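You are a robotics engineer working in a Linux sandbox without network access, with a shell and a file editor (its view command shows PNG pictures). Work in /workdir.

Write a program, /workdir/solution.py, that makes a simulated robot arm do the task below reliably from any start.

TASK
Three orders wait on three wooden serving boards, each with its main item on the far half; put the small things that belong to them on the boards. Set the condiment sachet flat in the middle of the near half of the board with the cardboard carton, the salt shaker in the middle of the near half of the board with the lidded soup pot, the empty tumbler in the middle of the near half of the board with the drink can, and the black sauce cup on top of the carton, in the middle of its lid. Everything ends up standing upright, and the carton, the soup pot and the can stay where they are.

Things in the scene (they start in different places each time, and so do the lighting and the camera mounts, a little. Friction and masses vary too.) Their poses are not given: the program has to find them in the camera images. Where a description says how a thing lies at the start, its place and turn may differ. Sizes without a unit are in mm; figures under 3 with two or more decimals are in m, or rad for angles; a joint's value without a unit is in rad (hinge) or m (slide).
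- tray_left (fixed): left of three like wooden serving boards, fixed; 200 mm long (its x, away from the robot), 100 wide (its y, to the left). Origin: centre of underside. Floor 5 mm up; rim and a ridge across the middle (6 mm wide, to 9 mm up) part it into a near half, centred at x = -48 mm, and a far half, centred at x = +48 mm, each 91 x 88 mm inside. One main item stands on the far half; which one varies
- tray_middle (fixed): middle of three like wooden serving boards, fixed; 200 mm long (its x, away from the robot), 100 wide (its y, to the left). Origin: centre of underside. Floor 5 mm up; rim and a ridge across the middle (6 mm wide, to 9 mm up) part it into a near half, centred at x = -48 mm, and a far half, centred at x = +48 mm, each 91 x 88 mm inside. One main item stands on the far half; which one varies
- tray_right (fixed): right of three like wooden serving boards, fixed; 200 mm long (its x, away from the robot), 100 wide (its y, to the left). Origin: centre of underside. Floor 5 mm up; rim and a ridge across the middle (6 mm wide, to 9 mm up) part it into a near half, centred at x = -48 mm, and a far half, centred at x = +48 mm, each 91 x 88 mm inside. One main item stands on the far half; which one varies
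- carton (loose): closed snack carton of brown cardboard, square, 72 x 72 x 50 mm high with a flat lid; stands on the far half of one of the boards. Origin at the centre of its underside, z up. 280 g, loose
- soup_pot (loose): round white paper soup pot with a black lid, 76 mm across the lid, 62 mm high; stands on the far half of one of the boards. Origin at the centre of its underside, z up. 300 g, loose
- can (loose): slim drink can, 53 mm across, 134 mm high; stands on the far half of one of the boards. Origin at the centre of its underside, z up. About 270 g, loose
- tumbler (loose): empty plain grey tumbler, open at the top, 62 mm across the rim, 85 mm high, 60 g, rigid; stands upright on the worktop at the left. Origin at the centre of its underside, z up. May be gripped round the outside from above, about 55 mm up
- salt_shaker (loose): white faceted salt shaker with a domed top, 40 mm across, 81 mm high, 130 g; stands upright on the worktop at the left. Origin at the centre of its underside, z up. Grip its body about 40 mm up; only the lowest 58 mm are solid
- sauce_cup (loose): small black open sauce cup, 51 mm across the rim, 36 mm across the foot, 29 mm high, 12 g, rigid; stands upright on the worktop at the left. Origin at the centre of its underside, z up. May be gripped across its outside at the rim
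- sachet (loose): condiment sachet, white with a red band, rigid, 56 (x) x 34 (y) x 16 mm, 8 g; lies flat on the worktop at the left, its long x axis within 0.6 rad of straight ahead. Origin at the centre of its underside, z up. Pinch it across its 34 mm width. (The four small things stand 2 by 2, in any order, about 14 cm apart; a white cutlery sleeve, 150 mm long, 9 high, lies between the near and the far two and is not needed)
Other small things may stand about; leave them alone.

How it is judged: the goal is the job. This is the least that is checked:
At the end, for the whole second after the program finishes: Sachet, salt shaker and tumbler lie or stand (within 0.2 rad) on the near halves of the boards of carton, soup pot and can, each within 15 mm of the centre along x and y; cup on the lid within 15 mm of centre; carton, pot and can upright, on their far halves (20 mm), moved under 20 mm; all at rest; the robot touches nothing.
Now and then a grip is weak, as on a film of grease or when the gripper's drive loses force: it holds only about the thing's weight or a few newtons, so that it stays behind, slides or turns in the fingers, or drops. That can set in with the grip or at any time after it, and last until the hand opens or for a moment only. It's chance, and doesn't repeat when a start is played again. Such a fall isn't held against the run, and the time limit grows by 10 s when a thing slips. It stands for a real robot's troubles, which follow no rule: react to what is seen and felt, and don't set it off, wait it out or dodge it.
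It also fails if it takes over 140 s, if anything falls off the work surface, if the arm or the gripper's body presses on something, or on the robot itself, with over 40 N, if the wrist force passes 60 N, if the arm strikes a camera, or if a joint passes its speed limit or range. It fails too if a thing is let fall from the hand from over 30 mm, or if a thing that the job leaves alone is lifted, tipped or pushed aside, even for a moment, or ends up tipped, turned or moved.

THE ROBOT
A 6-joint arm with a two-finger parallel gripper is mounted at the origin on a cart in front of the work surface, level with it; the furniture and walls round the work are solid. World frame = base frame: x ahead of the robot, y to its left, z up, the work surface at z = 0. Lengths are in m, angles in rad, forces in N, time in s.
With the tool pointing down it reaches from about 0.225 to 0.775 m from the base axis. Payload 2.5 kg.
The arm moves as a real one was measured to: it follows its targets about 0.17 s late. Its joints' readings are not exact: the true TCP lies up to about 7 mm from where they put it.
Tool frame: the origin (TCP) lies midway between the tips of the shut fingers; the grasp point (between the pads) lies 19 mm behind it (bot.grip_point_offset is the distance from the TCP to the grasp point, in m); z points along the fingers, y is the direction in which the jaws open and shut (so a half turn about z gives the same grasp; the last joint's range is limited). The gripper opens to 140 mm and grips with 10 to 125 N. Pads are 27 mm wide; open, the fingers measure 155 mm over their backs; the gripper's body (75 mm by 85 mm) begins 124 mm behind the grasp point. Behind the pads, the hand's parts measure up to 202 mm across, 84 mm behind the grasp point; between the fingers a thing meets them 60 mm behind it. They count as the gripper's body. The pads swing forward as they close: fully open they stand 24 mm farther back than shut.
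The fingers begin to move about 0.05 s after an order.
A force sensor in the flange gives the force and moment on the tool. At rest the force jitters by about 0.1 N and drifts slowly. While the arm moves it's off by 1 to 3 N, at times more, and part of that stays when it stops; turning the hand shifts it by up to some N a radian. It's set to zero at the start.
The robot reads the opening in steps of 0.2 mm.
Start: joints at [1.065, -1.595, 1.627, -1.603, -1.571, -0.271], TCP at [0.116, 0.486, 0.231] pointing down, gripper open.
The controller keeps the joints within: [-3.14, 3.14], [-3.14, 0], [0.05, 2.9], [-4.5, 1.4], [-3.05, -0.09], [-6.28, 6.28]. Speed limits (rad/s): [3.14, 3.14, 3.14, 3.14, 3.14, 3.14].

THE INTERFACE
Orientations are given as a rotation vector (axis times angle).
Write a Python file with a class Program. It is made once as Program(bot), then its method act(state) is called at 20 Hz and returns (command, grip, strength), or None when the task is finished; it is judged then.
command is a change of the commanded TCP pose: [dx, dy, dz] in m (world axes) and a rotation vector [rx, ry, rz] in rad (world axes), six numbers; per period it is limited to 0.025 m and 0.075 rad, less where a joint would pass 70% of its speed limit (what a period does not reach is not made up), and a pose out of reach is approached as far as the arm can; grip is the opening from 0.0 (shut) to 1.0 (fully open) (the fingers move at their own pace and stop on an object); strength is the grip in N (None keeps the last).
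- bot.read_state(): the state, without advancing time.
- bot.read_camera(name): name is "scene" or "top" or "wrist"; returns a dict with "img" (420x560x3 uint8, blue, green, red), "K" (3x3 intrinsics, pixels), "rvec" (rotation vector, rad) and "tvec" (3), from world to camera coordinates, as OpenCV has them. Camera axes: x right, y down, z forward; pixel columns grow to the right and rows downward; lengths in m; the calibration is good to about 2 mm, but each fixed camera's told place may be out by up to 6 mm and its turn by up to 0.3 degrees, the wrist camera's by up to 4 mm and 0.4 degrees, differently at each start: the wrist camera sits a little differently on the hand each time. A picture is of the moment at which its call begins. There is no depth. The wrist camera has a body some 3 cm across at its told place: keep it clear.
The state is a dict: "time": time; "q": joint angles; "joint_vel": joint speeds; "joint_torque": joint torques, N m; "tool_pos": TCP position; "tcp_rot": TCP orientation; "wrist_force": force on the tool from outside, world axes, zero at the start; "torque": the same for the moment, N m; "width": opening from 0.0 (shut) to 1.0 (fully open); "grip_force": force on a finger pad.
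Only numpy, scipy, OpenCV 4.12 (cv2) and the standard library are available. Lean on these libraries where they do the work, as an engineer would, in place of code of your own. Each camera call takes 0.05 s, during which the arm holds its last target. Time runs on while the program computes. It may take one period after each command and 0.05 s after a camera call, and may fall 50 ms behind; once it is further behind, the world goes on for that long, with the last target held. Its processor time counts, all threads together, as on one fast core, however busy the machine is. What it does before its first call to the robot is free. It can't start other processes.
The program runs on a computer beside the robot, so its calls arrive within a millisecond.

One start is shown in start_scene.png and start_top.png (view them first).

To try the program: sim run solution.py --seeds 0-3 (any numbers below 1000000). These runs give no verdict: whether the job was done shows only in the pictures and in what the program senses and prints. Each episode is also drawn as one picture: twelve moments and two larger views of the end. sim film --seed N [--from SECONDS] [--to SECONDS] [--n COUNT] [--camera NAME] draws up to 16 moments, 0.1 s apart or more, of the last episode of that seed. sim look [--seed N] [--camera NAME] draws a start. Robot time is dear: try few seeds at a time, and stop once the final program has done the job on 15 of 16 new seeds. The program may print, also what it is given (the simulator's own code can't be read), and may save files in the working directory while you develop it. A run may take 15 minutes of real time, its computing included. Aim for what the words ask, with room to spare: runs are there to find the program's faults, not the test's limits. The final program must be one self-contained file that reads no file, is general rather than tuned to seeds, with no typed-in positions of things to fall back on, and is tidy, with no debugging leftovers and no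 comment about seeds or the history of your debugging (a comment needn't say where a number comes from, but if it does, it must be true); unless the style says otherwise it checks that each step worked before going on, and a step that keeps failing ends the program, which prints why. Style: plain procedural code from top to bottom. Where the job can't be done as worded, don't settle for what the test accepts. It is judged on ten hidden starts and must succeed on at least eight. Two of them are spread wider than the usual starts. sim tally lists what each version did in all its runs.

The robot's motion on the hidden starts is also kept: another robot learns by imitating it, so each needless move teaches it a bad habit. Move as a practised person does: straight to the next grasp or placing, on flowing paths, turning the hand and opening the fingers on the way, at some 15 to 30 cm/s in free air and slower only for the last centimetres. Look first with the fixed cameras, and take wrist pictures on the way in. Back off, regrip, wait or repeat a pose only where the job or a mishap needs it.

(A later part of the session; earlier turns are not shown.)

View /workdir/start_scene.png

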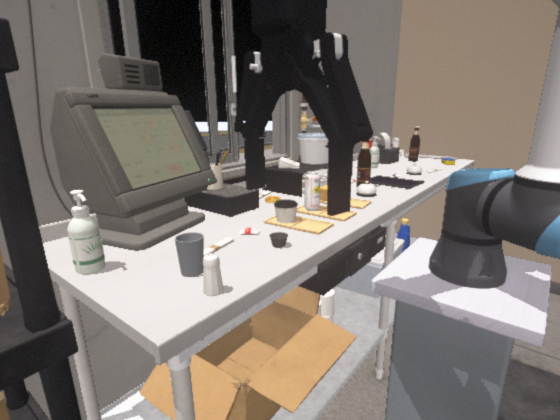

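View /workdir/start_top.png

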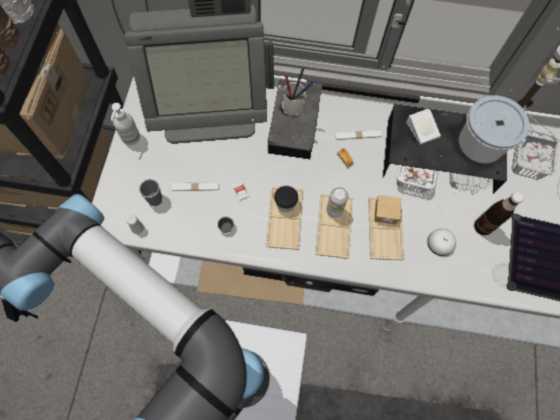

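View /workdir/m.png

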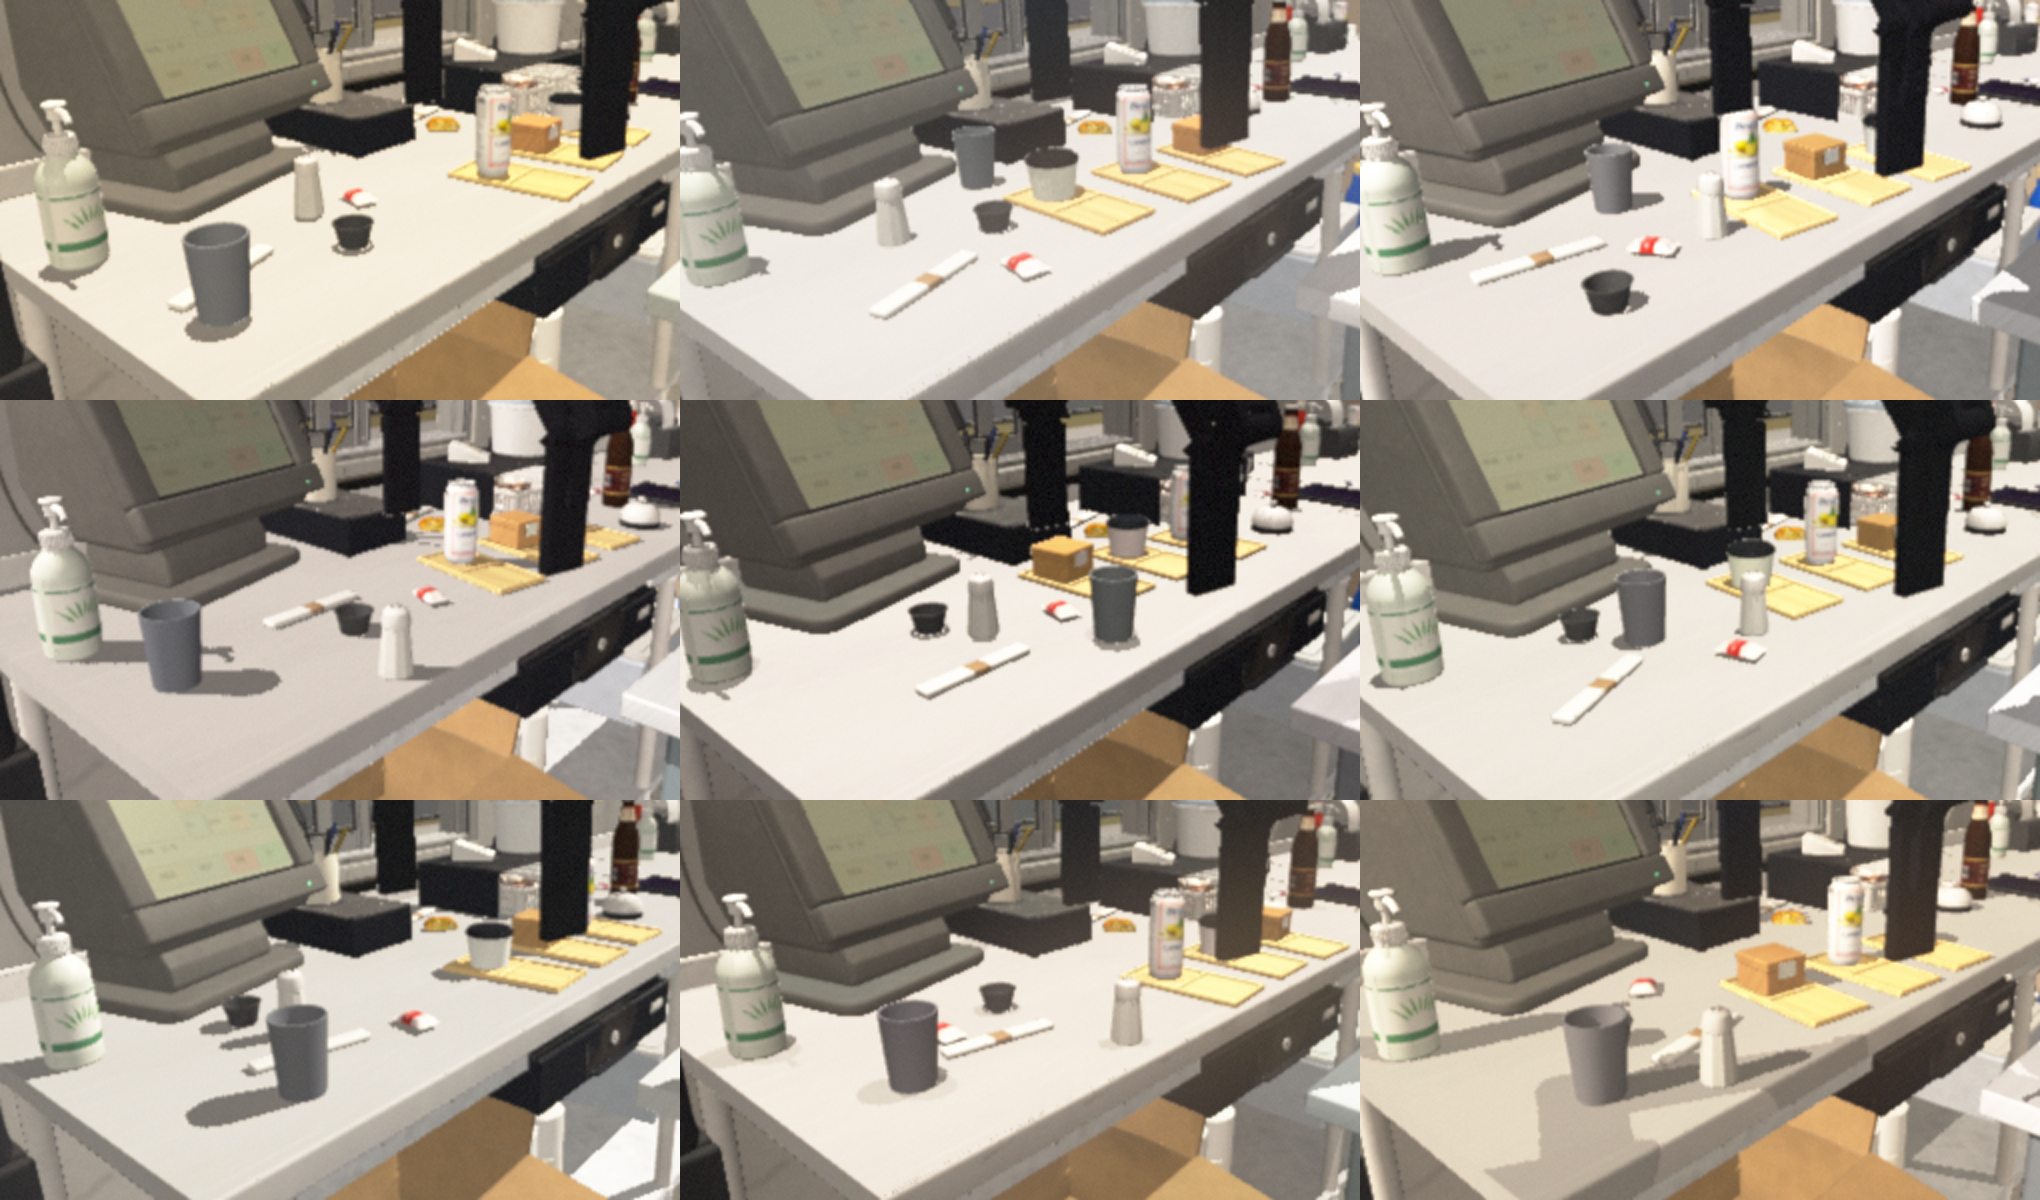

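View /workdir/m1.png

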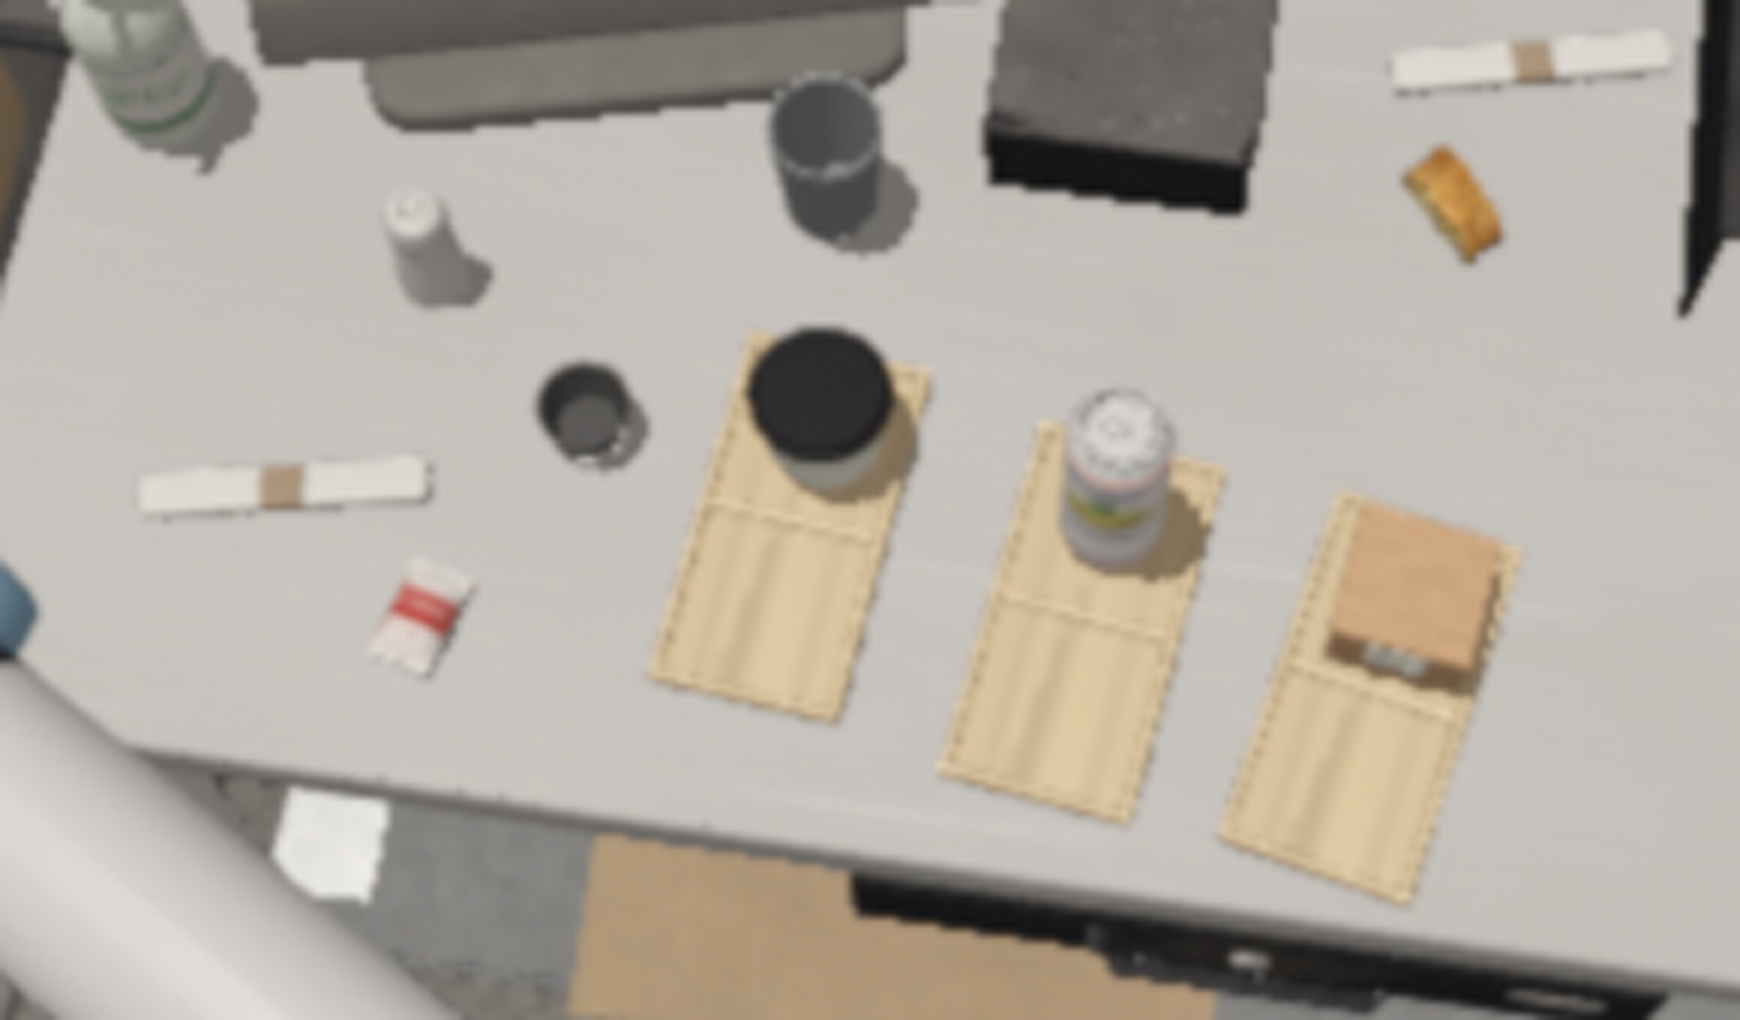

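```bash
cd /workdir; cat > dev/probe1.py <<'E'
import numpy as np, pickle, time
from scipy.spatial.transform import Rotation as Rot
def down(yaw): return Rot.from_euler('z',yaw)*Rot.from_euler('y',np.pi)*Rot.from_euler('z',np.pi)
class Program:
    def __init__(s,bot):
        s.bot=bot; s.st=bot.read_state(); s.p=np.array(s.st['tool_pos']); s.R=Rot.from_rotvec(s.st['tcp_rot'])
        print(s.R.as_matrix()); s.log=[]; s.pics=[]; s.g=1.; s.gen=s.run()
    def snap(s,*names):
        for n in names: 
            st=s.bot.read_state(); s.pics.append((n,s.bot.read_camera(n),st))
    def go(s,p,yaw,T,every=0):
        p0,R0=s.p.copy(),s.R; dr=(down(yaw)*R0.inv()).as_rotvec(); n=int(T*20); last=0
        for i in range(1,n+1):
            u=i/n; u=u*u*(3-2*u)
            if every and i%every==0: s.snap('wrist')
            d=(np.array(p)-p0)*(u-last); s.p=s.p+d
            yield np.r_[d,dr*(u-last)]; last=u
        s.R=down(yaw)
    def wait(s,n):
        for i in range(n): yield np.zeros(6)
    def run(s):
        s.snap('top','scene')
        s.g=.5
        yield from s.go([.56,.3,.18],0,2.5,12); yield from s.wait(8); s.snap('wrist','scene')
        yield from s.go([.60,.335,.11],0,1); yield from s.wait(8); s.snap('wrist','scene')
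        yield from s.go([.415,.295,.10],0,1.2,12); yield from s.wait(8); s.snap('wrist','scene')
        s.g=.3
        yield from s.go([.42,.40,.10],-1.0+1.57,1.2); yield from s.wait(8); s.snap('wrist','scene')
        yield from s.go([.42,.40,.015],-1.0+1.57,1.2); yield from s.wait(8)
        f0=s.st['wrist_force'][2]
        for i in range(60):
            if s.st['wrist_force'][2]-f0>4: break
            s.p[2]-=.0005; yield np.array([0,0,-.0005,0,0,0])
        yield from s.wait(8)
        yield from s.go([.42,.40,.1],0,1.)
        s.g=.5
        yield from s.go([.43,.11,.17],0,1.5); yield from s.wait(8); s.snap('wrist')
        yield from s.go([.42,-.04,.15],0,1.,10); yield from s.wait(8); s.snap('wrist')
        yield from s.go([.40,-.19,.12],0,1.); yield from s.wait(8); s.snap('wrist','top','scene')
        pickle.dump((s.log,s.pics),open('/workdir/data/probe1.pkl','wb'))
    def act(s,st):
        s.st=st; s.log.append((st,s.p.copy(),s.g))
        c=next(s.gen,None)
        return None if c is None else (c,s.g,20)
E
python3 -c "
from scipy.spatial.transform import Rotation as Rot;import numpy as np
print(Rot.from_rotvec([2.4663,1.946,0]).as_matrix().round(2));print((Rot.from_euler('y',np.pi)*Rot.from_euler('z',np.pi)).as_matrix().round(2))"
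sim run dev/probe1.py --seeds 0; python3 -c "
import cv2,numpy as np,pickle
log,pics=pickle.load(open('data/probe1.pkl','rb'))
ims=[p[1]['img'] for p in pics if p[0]=='wrist'];print(len(ims))
ims=(ims+[ims[0]*0]*3)[:16]
cv2.imwrite('m.png',np.vstack([np.hstack(ims[i:i+4]) for i in (0,4,8,12)]))
ims=[p[1]['img'] for p in pics if p[0]!='wrist'][2:]
cv2.imwrite('m1.png',np.vstack([np.hstack(ims[i:i+3]) for i in (0,3)]))
np.set_printoptions(precision=4,suppress=True,linewidth=200)
for k,(st,p,g) in enumerate(log):
  if k<60 and k%3==0 or 190<k<235: print('%.2f'%st['time'],p,st['tool_pos'],st['wrist_force'].round(1),round(st['width'],3),st['grip_force'])
"
```

View /workdir/m.png

View /workdir/m1.png

```text
[[ 0.23  0.97  0.  ]
 [ 0.97 -0.23 -0.  ]
 [-0.    0.   -1.  ]]
[[ 1.  0.  0.]
 [ 0. -1.  0.]
 [ 0.  0. -1.]]
seed 0: ran (18.95 s)
  peaks (forces smoothed over 0.04 s; joint_speed as a share of its limit): {'wrist_N': 30.07, 'joint_speed': 0.26}
  printed:
    [[ 2.32637125e-01  9.72563606e-01 -8.23915930e-07]
     [ 9.72563606e-01 -2.32637125e-01 -9.06361470e-06]
     [-9.00661524e-06  1.30722262e-06 -1.00000000e+00]]
seed 0 drawn, picture: /workdir/pics/film_25_0.png
1 run
15
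0.00 [0.1163 0.4863 0.2312] [0.1163 0.4863 0.2312] [0. 0. 0.] 1.0 0.0
0.25 [0.1209 0.4844 0.2307] [0.1168 0.4861 0.2311] [-0.5 -0.1 -0.4] 0.84 0.0
0.40 [0.134  0.4789 0.2292] [0.122  0.4839 0.2306] [-0.8  0.4  0.3] 0.573 0.0
0.55 [0.1543 0.4704 0.2268] [0.1348 0.4786 0.2291] [-0.6  0.3 -0.7] 0.5 0.0
0.75 [0.1807 0.4592 0.2238] [0.1612 0.4677 0.226 ] [ 0.3 -0.5  0.5] 0.5 0.0
0.90 [0.2122 0.446  0.2201] [0.1822 0.4589 0.2237] [-0.1 -0.2 -0. ] 0.5 0.0
1.05 [0.2474 0.4312 0.2161] [0.212  0.4466 0.2202] [ 0.9 -0.3  0. ] 0.5 0.0
1.20 [0.2854 0.4153 0.2117] [0.2468 0.4322 0.2162] [ 2.4  0.1 -0.5] 0.5 0.0
1.40 [0.3249 0.3987 0.2071] [0.2951 0.4118 0.2105] [ 3.6 -0.6 -0.8] 0.5 0.0
1.55 [0.3647 0.382  0.2025] [0.3259 0.3989 0.2071] [ 2.5 -1.   0.1] 0.5 0.0
1.70 [0.4038 0.3656 0.198 ] [0.3635 0.3832 0.2028] [ 3.4 -2.2 -0.2] 0.5 0.0
1.85 [0.441  0.35   0.1937] [0.4021 0.367  0.1984] [ 4.6 -2.7 -0.5] 0.5 0.0
2.05 [0.4751 0.3356 0.1898] [0.4491 0.347  0.1928] [ 6.1 -4.2 -0.4] 0.5 0.0
2.20 [0.505  0.3231 0.1863] [0.4753 0.336  0.1899] [ 3.2 -3.9  0. ] 0.5 0.0
2.35 [0.5296 0.3128 0.1835] [0.5033 0.3241 0.1867] [ 4.8 -4.7 -0.2] 0.5 0.0
2.50 [0.5476 0.3052 0.1814] [0.5276 0.3138 0.1838] [ 4.6 -5.1 -0.1] 0.5 0.0
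2.70 [0.5579 0.3009 0.1802] [0.5496 0.3044 0.1811] [ 5.2 -5.1 -0.7] 0.5 0.0
2.85 [0.56 0.3  0.18] [0.5569 0.3013 0.1803] [ 4.8 -6.  -0. ] 0.5 0.0
3.00 [0.56 0.3  0.18] [0.5594 0.3002 0.18  ] [ 4.8 -5.9 -0.1] 0.5 0.0
3.15 [0.56 0.3  0.18] [0.5599 0.3    0.18  ] [ 5.  -5.4 -0.7] 0.5 0.0
10.35 [0.42   0.4    0.0105] [0.42   0.4    0.0121] [ 3.8 -2.7  0.1] 0.3 0.0
10.40 [0.42 0.4  0.01] [0.42   0.4    0.0116] [ 3.6 -2.2  0.2] 0.3 0.0
10.45 [0.42   0.4    0.0095] [0.42   0.4    0.0111] [ 3.7 -2.1 -0. ] 0.3 0.0
10.50 [0.42  0.4   0.009] [0.42   0.4    0.0106] [ 3.8 -2.1  0.5] 0.3 0.0
10.55 [0.42   0.4    0.0085] [0.42   0.4    0.0101] [ 3.9 -2.1  0.3] 0.3 0.0
10.60 [0.42  0.4   0.008] [0.42   0.4    0.0096] [ 4.1 -2.2  0.6] 0.3 0.0
10.65 [0.42   0.4    0.0075] [0.42   0.4    0.0091] [ 4.  -2.3  0.5] 0.3 0.0
10.70 [0.42  0.4   0.007] [0.42   0.4    0.0086] [ 4.1 -2.3  0.4] 0.3 0.0
10.75 [0.42   0.4    0.0065] [0.42   0.4    0.0081] [ 3.3 -2.2  0.3] 0.3 0.0
10.80 [0.42  0.4   0.006] [0.42   0.4    0.0076] [ 3.5 -2.4  0.2] 0.3 0.0
10.85 [0.42   0.4    0.0055] [0.42   0.4    0.0071] [ 3.5 -2.3  0.2] 0.3 0.0
10.90 [0.42  0.4   0.005] [0.42   0.4    0.0066] [ 3.9 -2.1  0.5] 0.3 0.0
10.95 [0.42   0.4    0.0045] [0.42   0.4    0.0061] [ 3.8 -2.3  0.1] 0.3 0.0
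11.00 [0.42  0.4   0.004] [0.42   0.4    0.0056] [ 4.1 -2.2 -0.3] 0.3 0.0
11.05 [0.42   0.4    0.0035] [0.42   0.4    0.0051] [ 3.9 -2.2  0.1] 0.3 0.0
11.10 [0.42  0.4   0.003] [0.42   0.4    0.0046] [ 3.7 -2.8  0.1] 0.3 0.0
11.15 [0.42   0.4    0.0025] [0.42   0.4    0.0041] [ 3.5 -2.3 -0.3] 0.3 0.0
11.20 [0.42  0.4   0.002] [0.42   0.4    0.0036] [ 1.8 -3.7  7.7] 0.3 4.133040717279073
11.25 [0.42  0.4   0.002] [0.4201 0.4    0.0035] [-3.1 -6.5 16.7] 0.3 8.458929191547213
11.30 [0.42  0.4   0.002] [0.4201 0.4    0.0034] [-5.4 -8.  21.9] 0.3 10.931952728424221
11.35 [0.42  0.4   0.002] [0.4201 0.4    0.0034] [-6.7 -8.8 24.2] 0.3 12.166877402924001
11.40 [0.42  0.4   0.002] [0.4202 0.4    0.0034] [-7.4 -9.4 25.9] 0.3 12.790180431911722
11.45 [0.42  0.4   0.002] [0.4202 0.4    0.0034] [-7.8 -9.4 26.2] 0.3 13.110650883754715
11.50 [0.42  0.4   0.002] [0.4202 0.4    0.0034] [-7.9 -9.5 26.4] 0.3 13.28037498285994
11.55 [0.42  0.4   0.002] [0.4202 0.4    0.0034] [-7.6 -9.4 26.8] 0.3 13.36973526282236
11.60 [0.42  0.4   0.002] [0.4202 0.4    0.0034] [-8.1 -9.8 26.7] 0.3 13.418438936350867
11.65 [0.42   0.4    0.0027] [0.4202 0.4    0.0034] [-7.9 -9.4 26.7] 0.3 13.298586399760097
11.70 [0.42   0.4    0.0047] [0.4201 0.4    0.0034] [-5.8 -8.4 20.8] 0.3 10.609904086450115
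11.75 [0.42  0.4   0.008] [0.4201 0.4001 0.0036] [ 1.3 -4.   5. ] 0.3 2.557095065130852
11.80 [0.42   0.4    0.0122] [0.42   0.4    0.0043] [ 4.  -2.3 -0.6] 0.3 0.0
11.85 [0.42   0.4    0.0173] [0.4199 0.4    0.0062] [ 3.5 -2.9 -0.5] 0.3 0.0
11.90 [0.42   0.4    0.0232] [0.4199 0.3999 0.0092] [ 4.4 -2.9 -1. ] 0.3 0.0
11.95 [0.42   0.4    0.0296] [0.4199 0.3999 0.0132] [ 4.8 -3.1 -1.3] 0.3 0.0
12.00 [0.42   0.4    0.0365] [0.4199 0.4    0.018 ] [ 4.2 -3.3 -1.1] 0.3 0.0
12.05 [0.42   0.4    0.0437] [0.42   0.4    0.0235] [ 3.9 -2.8 -1.3] 0.3 0.0
12.10 [0.42  0.4   0.051] [0.42   0.4    0.0297] [ 4.1 -3.4 -1.1] 0.3 0.0
12.15 [0.42   0.4    0.0583] [0.4201 0.4    0.0363] [ 5.1 -3.6 -0.7] 0.3 0.0
12.20 [0.42   0.4    0.0655] [0.4201 0.4001 0.0432] [ 4.6 -4.   0.4] 0.3 0.0
12.25 [0.42   0.4    0.0724] [0.4201 0.4001 0.0503] [ 4.5 -3.  -0.4] 0.3 0.0
12.30 [0.42   0.4    0.0788] [0.4202 0.4001 0.0574] [ 4.2 -3.8 -0.7] 0.3 0.0
12.35 [0.42   0.4    0.0847] [0.4202 0.4001 0.0644] [ 5.1 -3.9 -0.5] 0.3 0.0
12.40 [0.42   0.4    0.0898] [0.4202 0.4001 0.0711] [ 3.9 -4.1 -0.7] 0.3 0.0
12.45 [0.42  0.4   0.094] [0.4202 0.4001 0.0773] [ 3.8 -4.7  0.6] 0.3 0.0
12.50 [0.42   0.4    0.0973] [0.4202 0.4001 0.083 ] [ 4.8 -4.3  0.1] 0.3 0.0
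```

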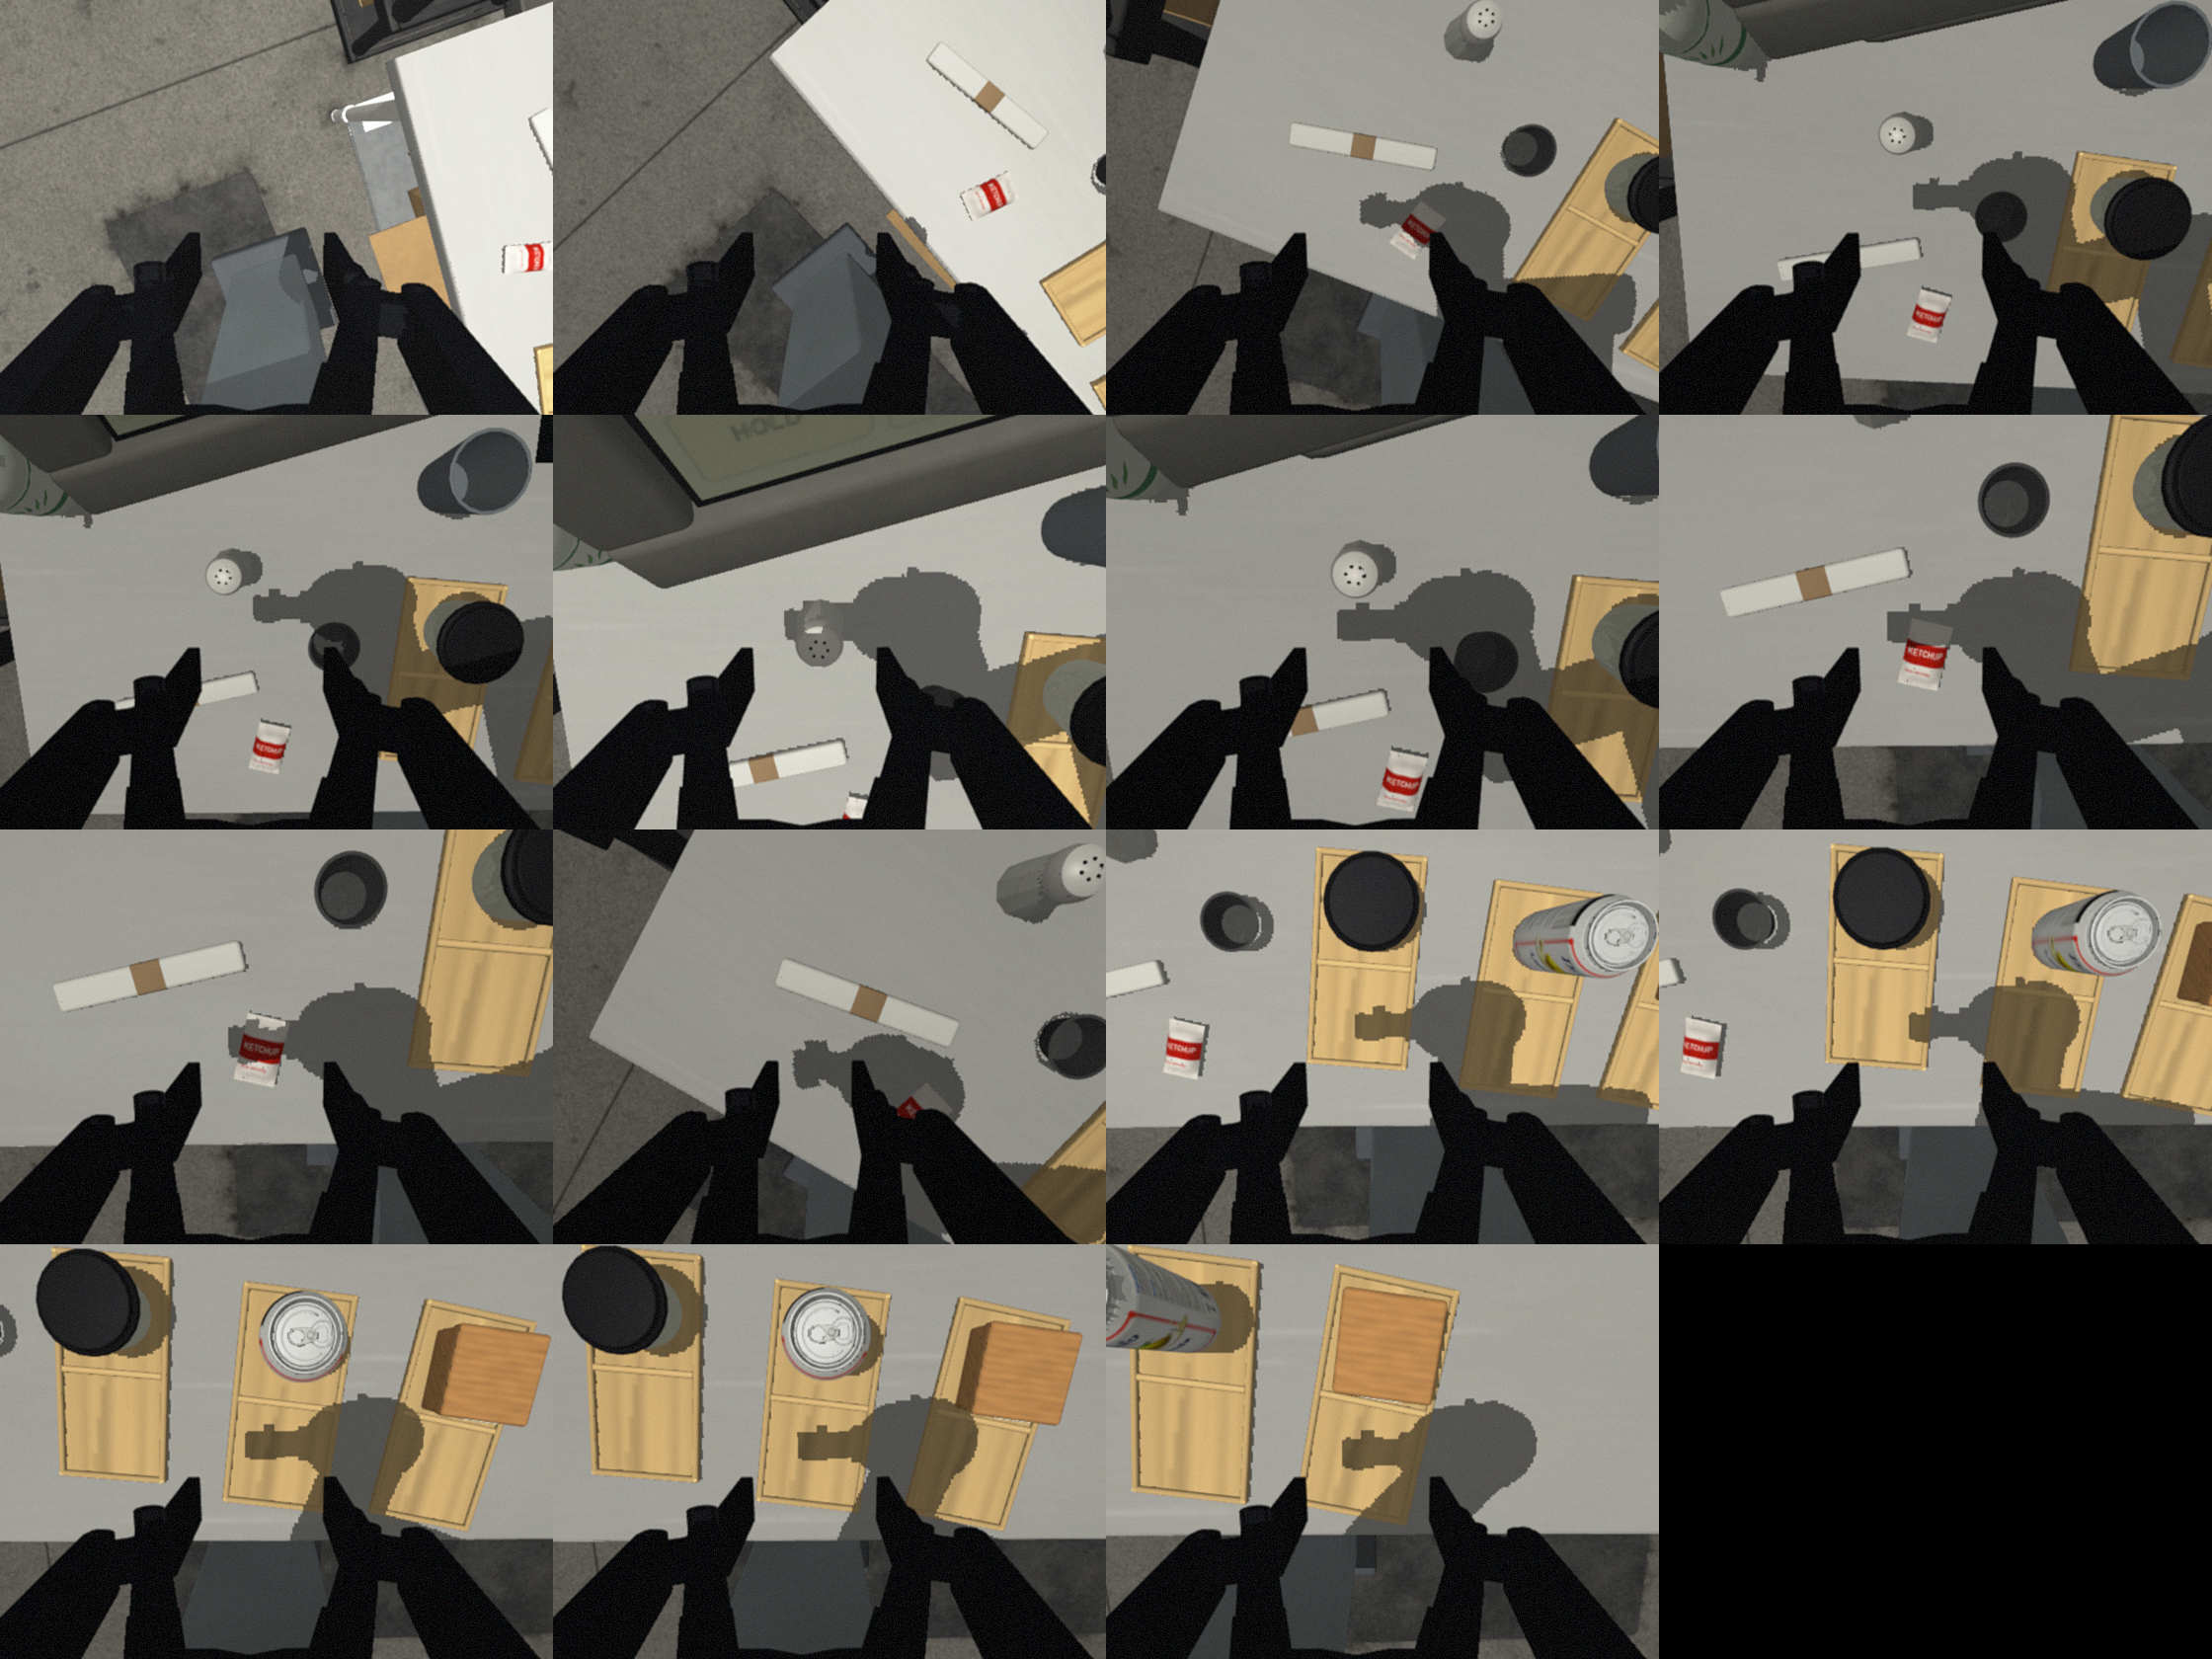

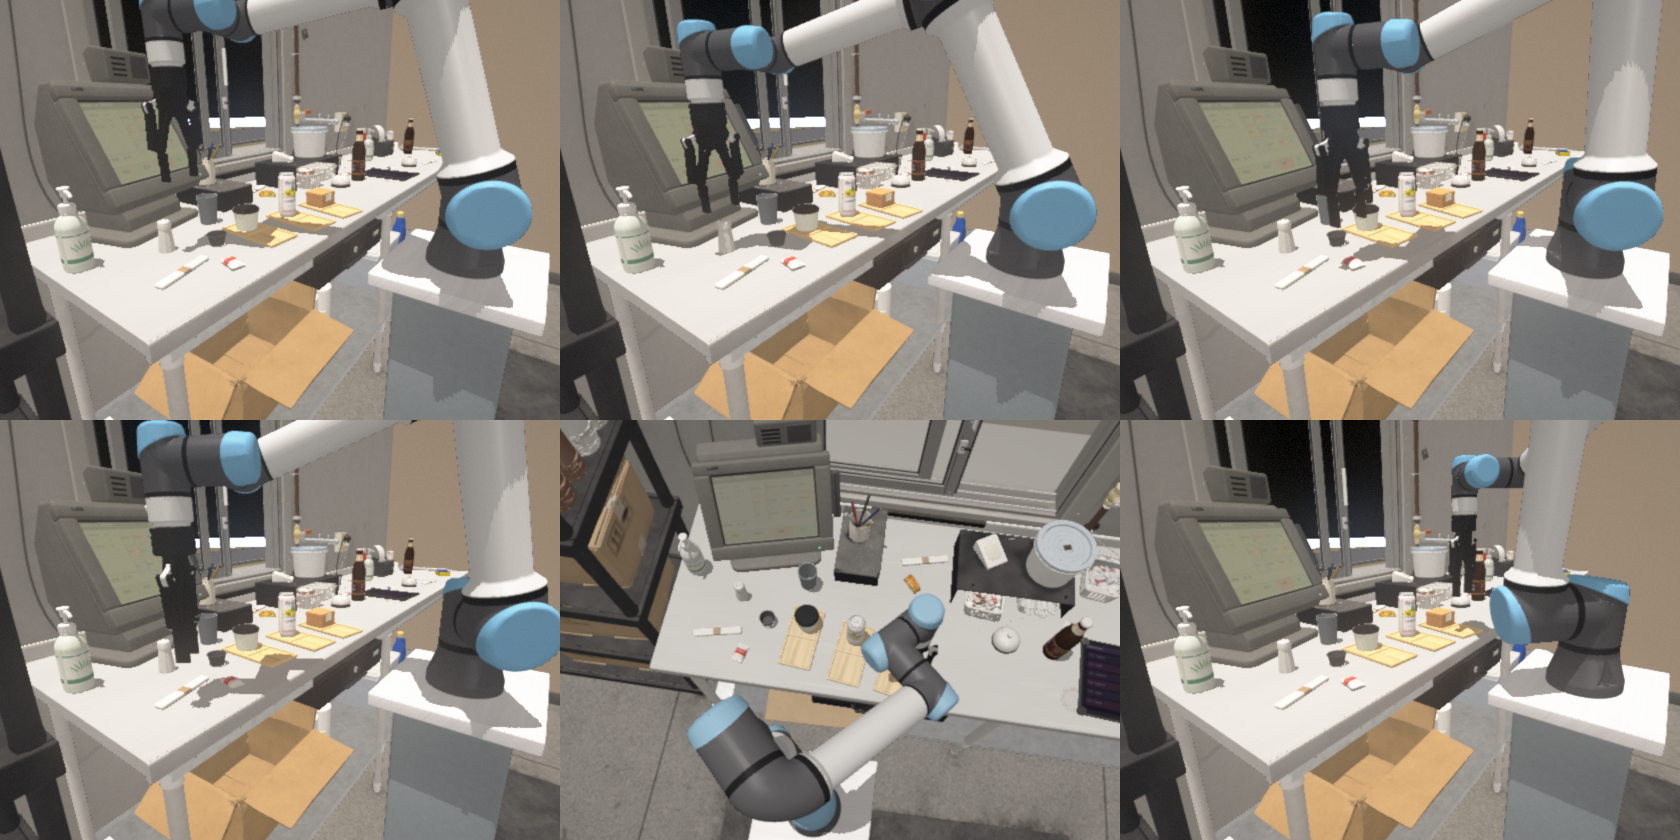

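```bash
cd /workdir; python3 -c "
import cv2,numpy as np,pickle
L=lambda i:pickle.load(open(f'data/start_{i}.pkl','rb'))
def side(c,x,y,s=.00025,W=.1,Hh=.12):
    R=cv2.Rodrigues(np.array(c['rvec'],float))[0];t=np.array(c['tvec']).ravel();K=np.array(c['K']);C=-R.T@t
    v=np.array([x,y,0])-C;v[2]=0;v/=np.linalg.norm(v);u=np.array([v[1],-v[0],0])
    o=np.array([x,y,.1])-u*W/2
    H=K@np.c_[R@u*s,R@[0,0,-s],R@o+t]
    im=cv2.warpPerspective(c['img'],H,(int(W/s),int(Hh/s)),flags=cv2.INTER_CUBIC|cv2.WARP_INVERSE_MAP)
    for k in range(0,480,40):
        im[k,::8]=(0,255,0)
        if k<400: im[::8,k]=(0,255,0)
    return im
a=[side(L(0)['scene'],.455,.487),side(L(18)['scene'],.435,.455),side(L(16)['scene'],.435,.475),side(L(21)['scene'],.445,.495)]
log,pics=pickle.load(open('data/probe1.pkl','rb'))
w=[p[1]['img'] for p in pics if p[0]=='wrist']
Z=lambda im,x,y:cv2.resize(im[y-60:y+60,x-50:x+50],None,fx=4,fy=4,interpolation=cv2.INTER_NEAREST)
b=[Z(w[10],80,222),Z(w[8],265,222),Z(w[6],255,155),Z(w[14],290,180)]
c=[Z(L(i)['wrist']['img'],x,270) for i in (3,6) for x in (120,410)]
cv2.imwrite('m.png',np.vstack([np.hstack(a),np.hstack(b),np.hstack(c)]))
cv2.imwrite('m1.png',np.vstack([np.hstack([L(i)['wrist']['img'][200:] for i in range(j,j+3)]) for j in range(0,18,3)]))
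from scipy.spatial.transform import Rotation as Rot
for n,c,st in pics:
  if n=='wrist':
    R=cv2.Rodrigues(np.array(c['rvec'],float))[0];C=-R.T@np.ravel(c['tvec']);T=Rot.from_rotvec(st['tcp_rot']).as_matrix()
    print((T.T@(C-st['tool_pos'])).round(4),Rot.from_matrix(T.T@R.T).as_rotvec().round(4))
"
```

View /workdir/m.png

View /workdir/m1.png

```text
[ 0.0708  0.0048 -0.2236] [-0.167  -0.1662  1.5641]
[ 0.0708  0.0048 -0.2236] [-0.167  -0.1662  1.5641]
[ 0.0708  0.0048 -0.2237] [-0.167  -0.1662  1.5641]
[ 0.0708  0.0048 -0.2237] [-0.167  -0.1662  1.5641]
[ 0.0708  0.0048 -0.2236] [-0.167  -0.1662  1.5641]
[ 0.0708  0.0048 -0.2236] [-0.167  -0.1662  1.5641]
[ 0.0708  0.0048 -0.2236] [-0.167  -0.1662  1.5641]
[ 0.0708  0.0048 -0.2237] [-0.167  -0.1662  1.5641]
[ 0.0708  0.0048 -0.2236] [-0.167  -0.1662  1.5641]
[ 0.0708  0.0048 -0.2237] [-0.167  -0.1662  1.5641]
[ 0.0708  0.0048 -0.2236] [-0.167  -0.1662  1.5641]
[ 0.0708  0.0048 -0.2236] [-0.167  -0.1662  1.5641]
[ 0.0708  0.0048 -0.2236] [-0.167  -0.1662  1.5641]
[ 0.0708  0.0048 -0.2236] [-0.167  -0.1662  1.5641]
[ 0.0708  0.0048 -0.2237] [-0.167  -0.1662  1.5641]
```

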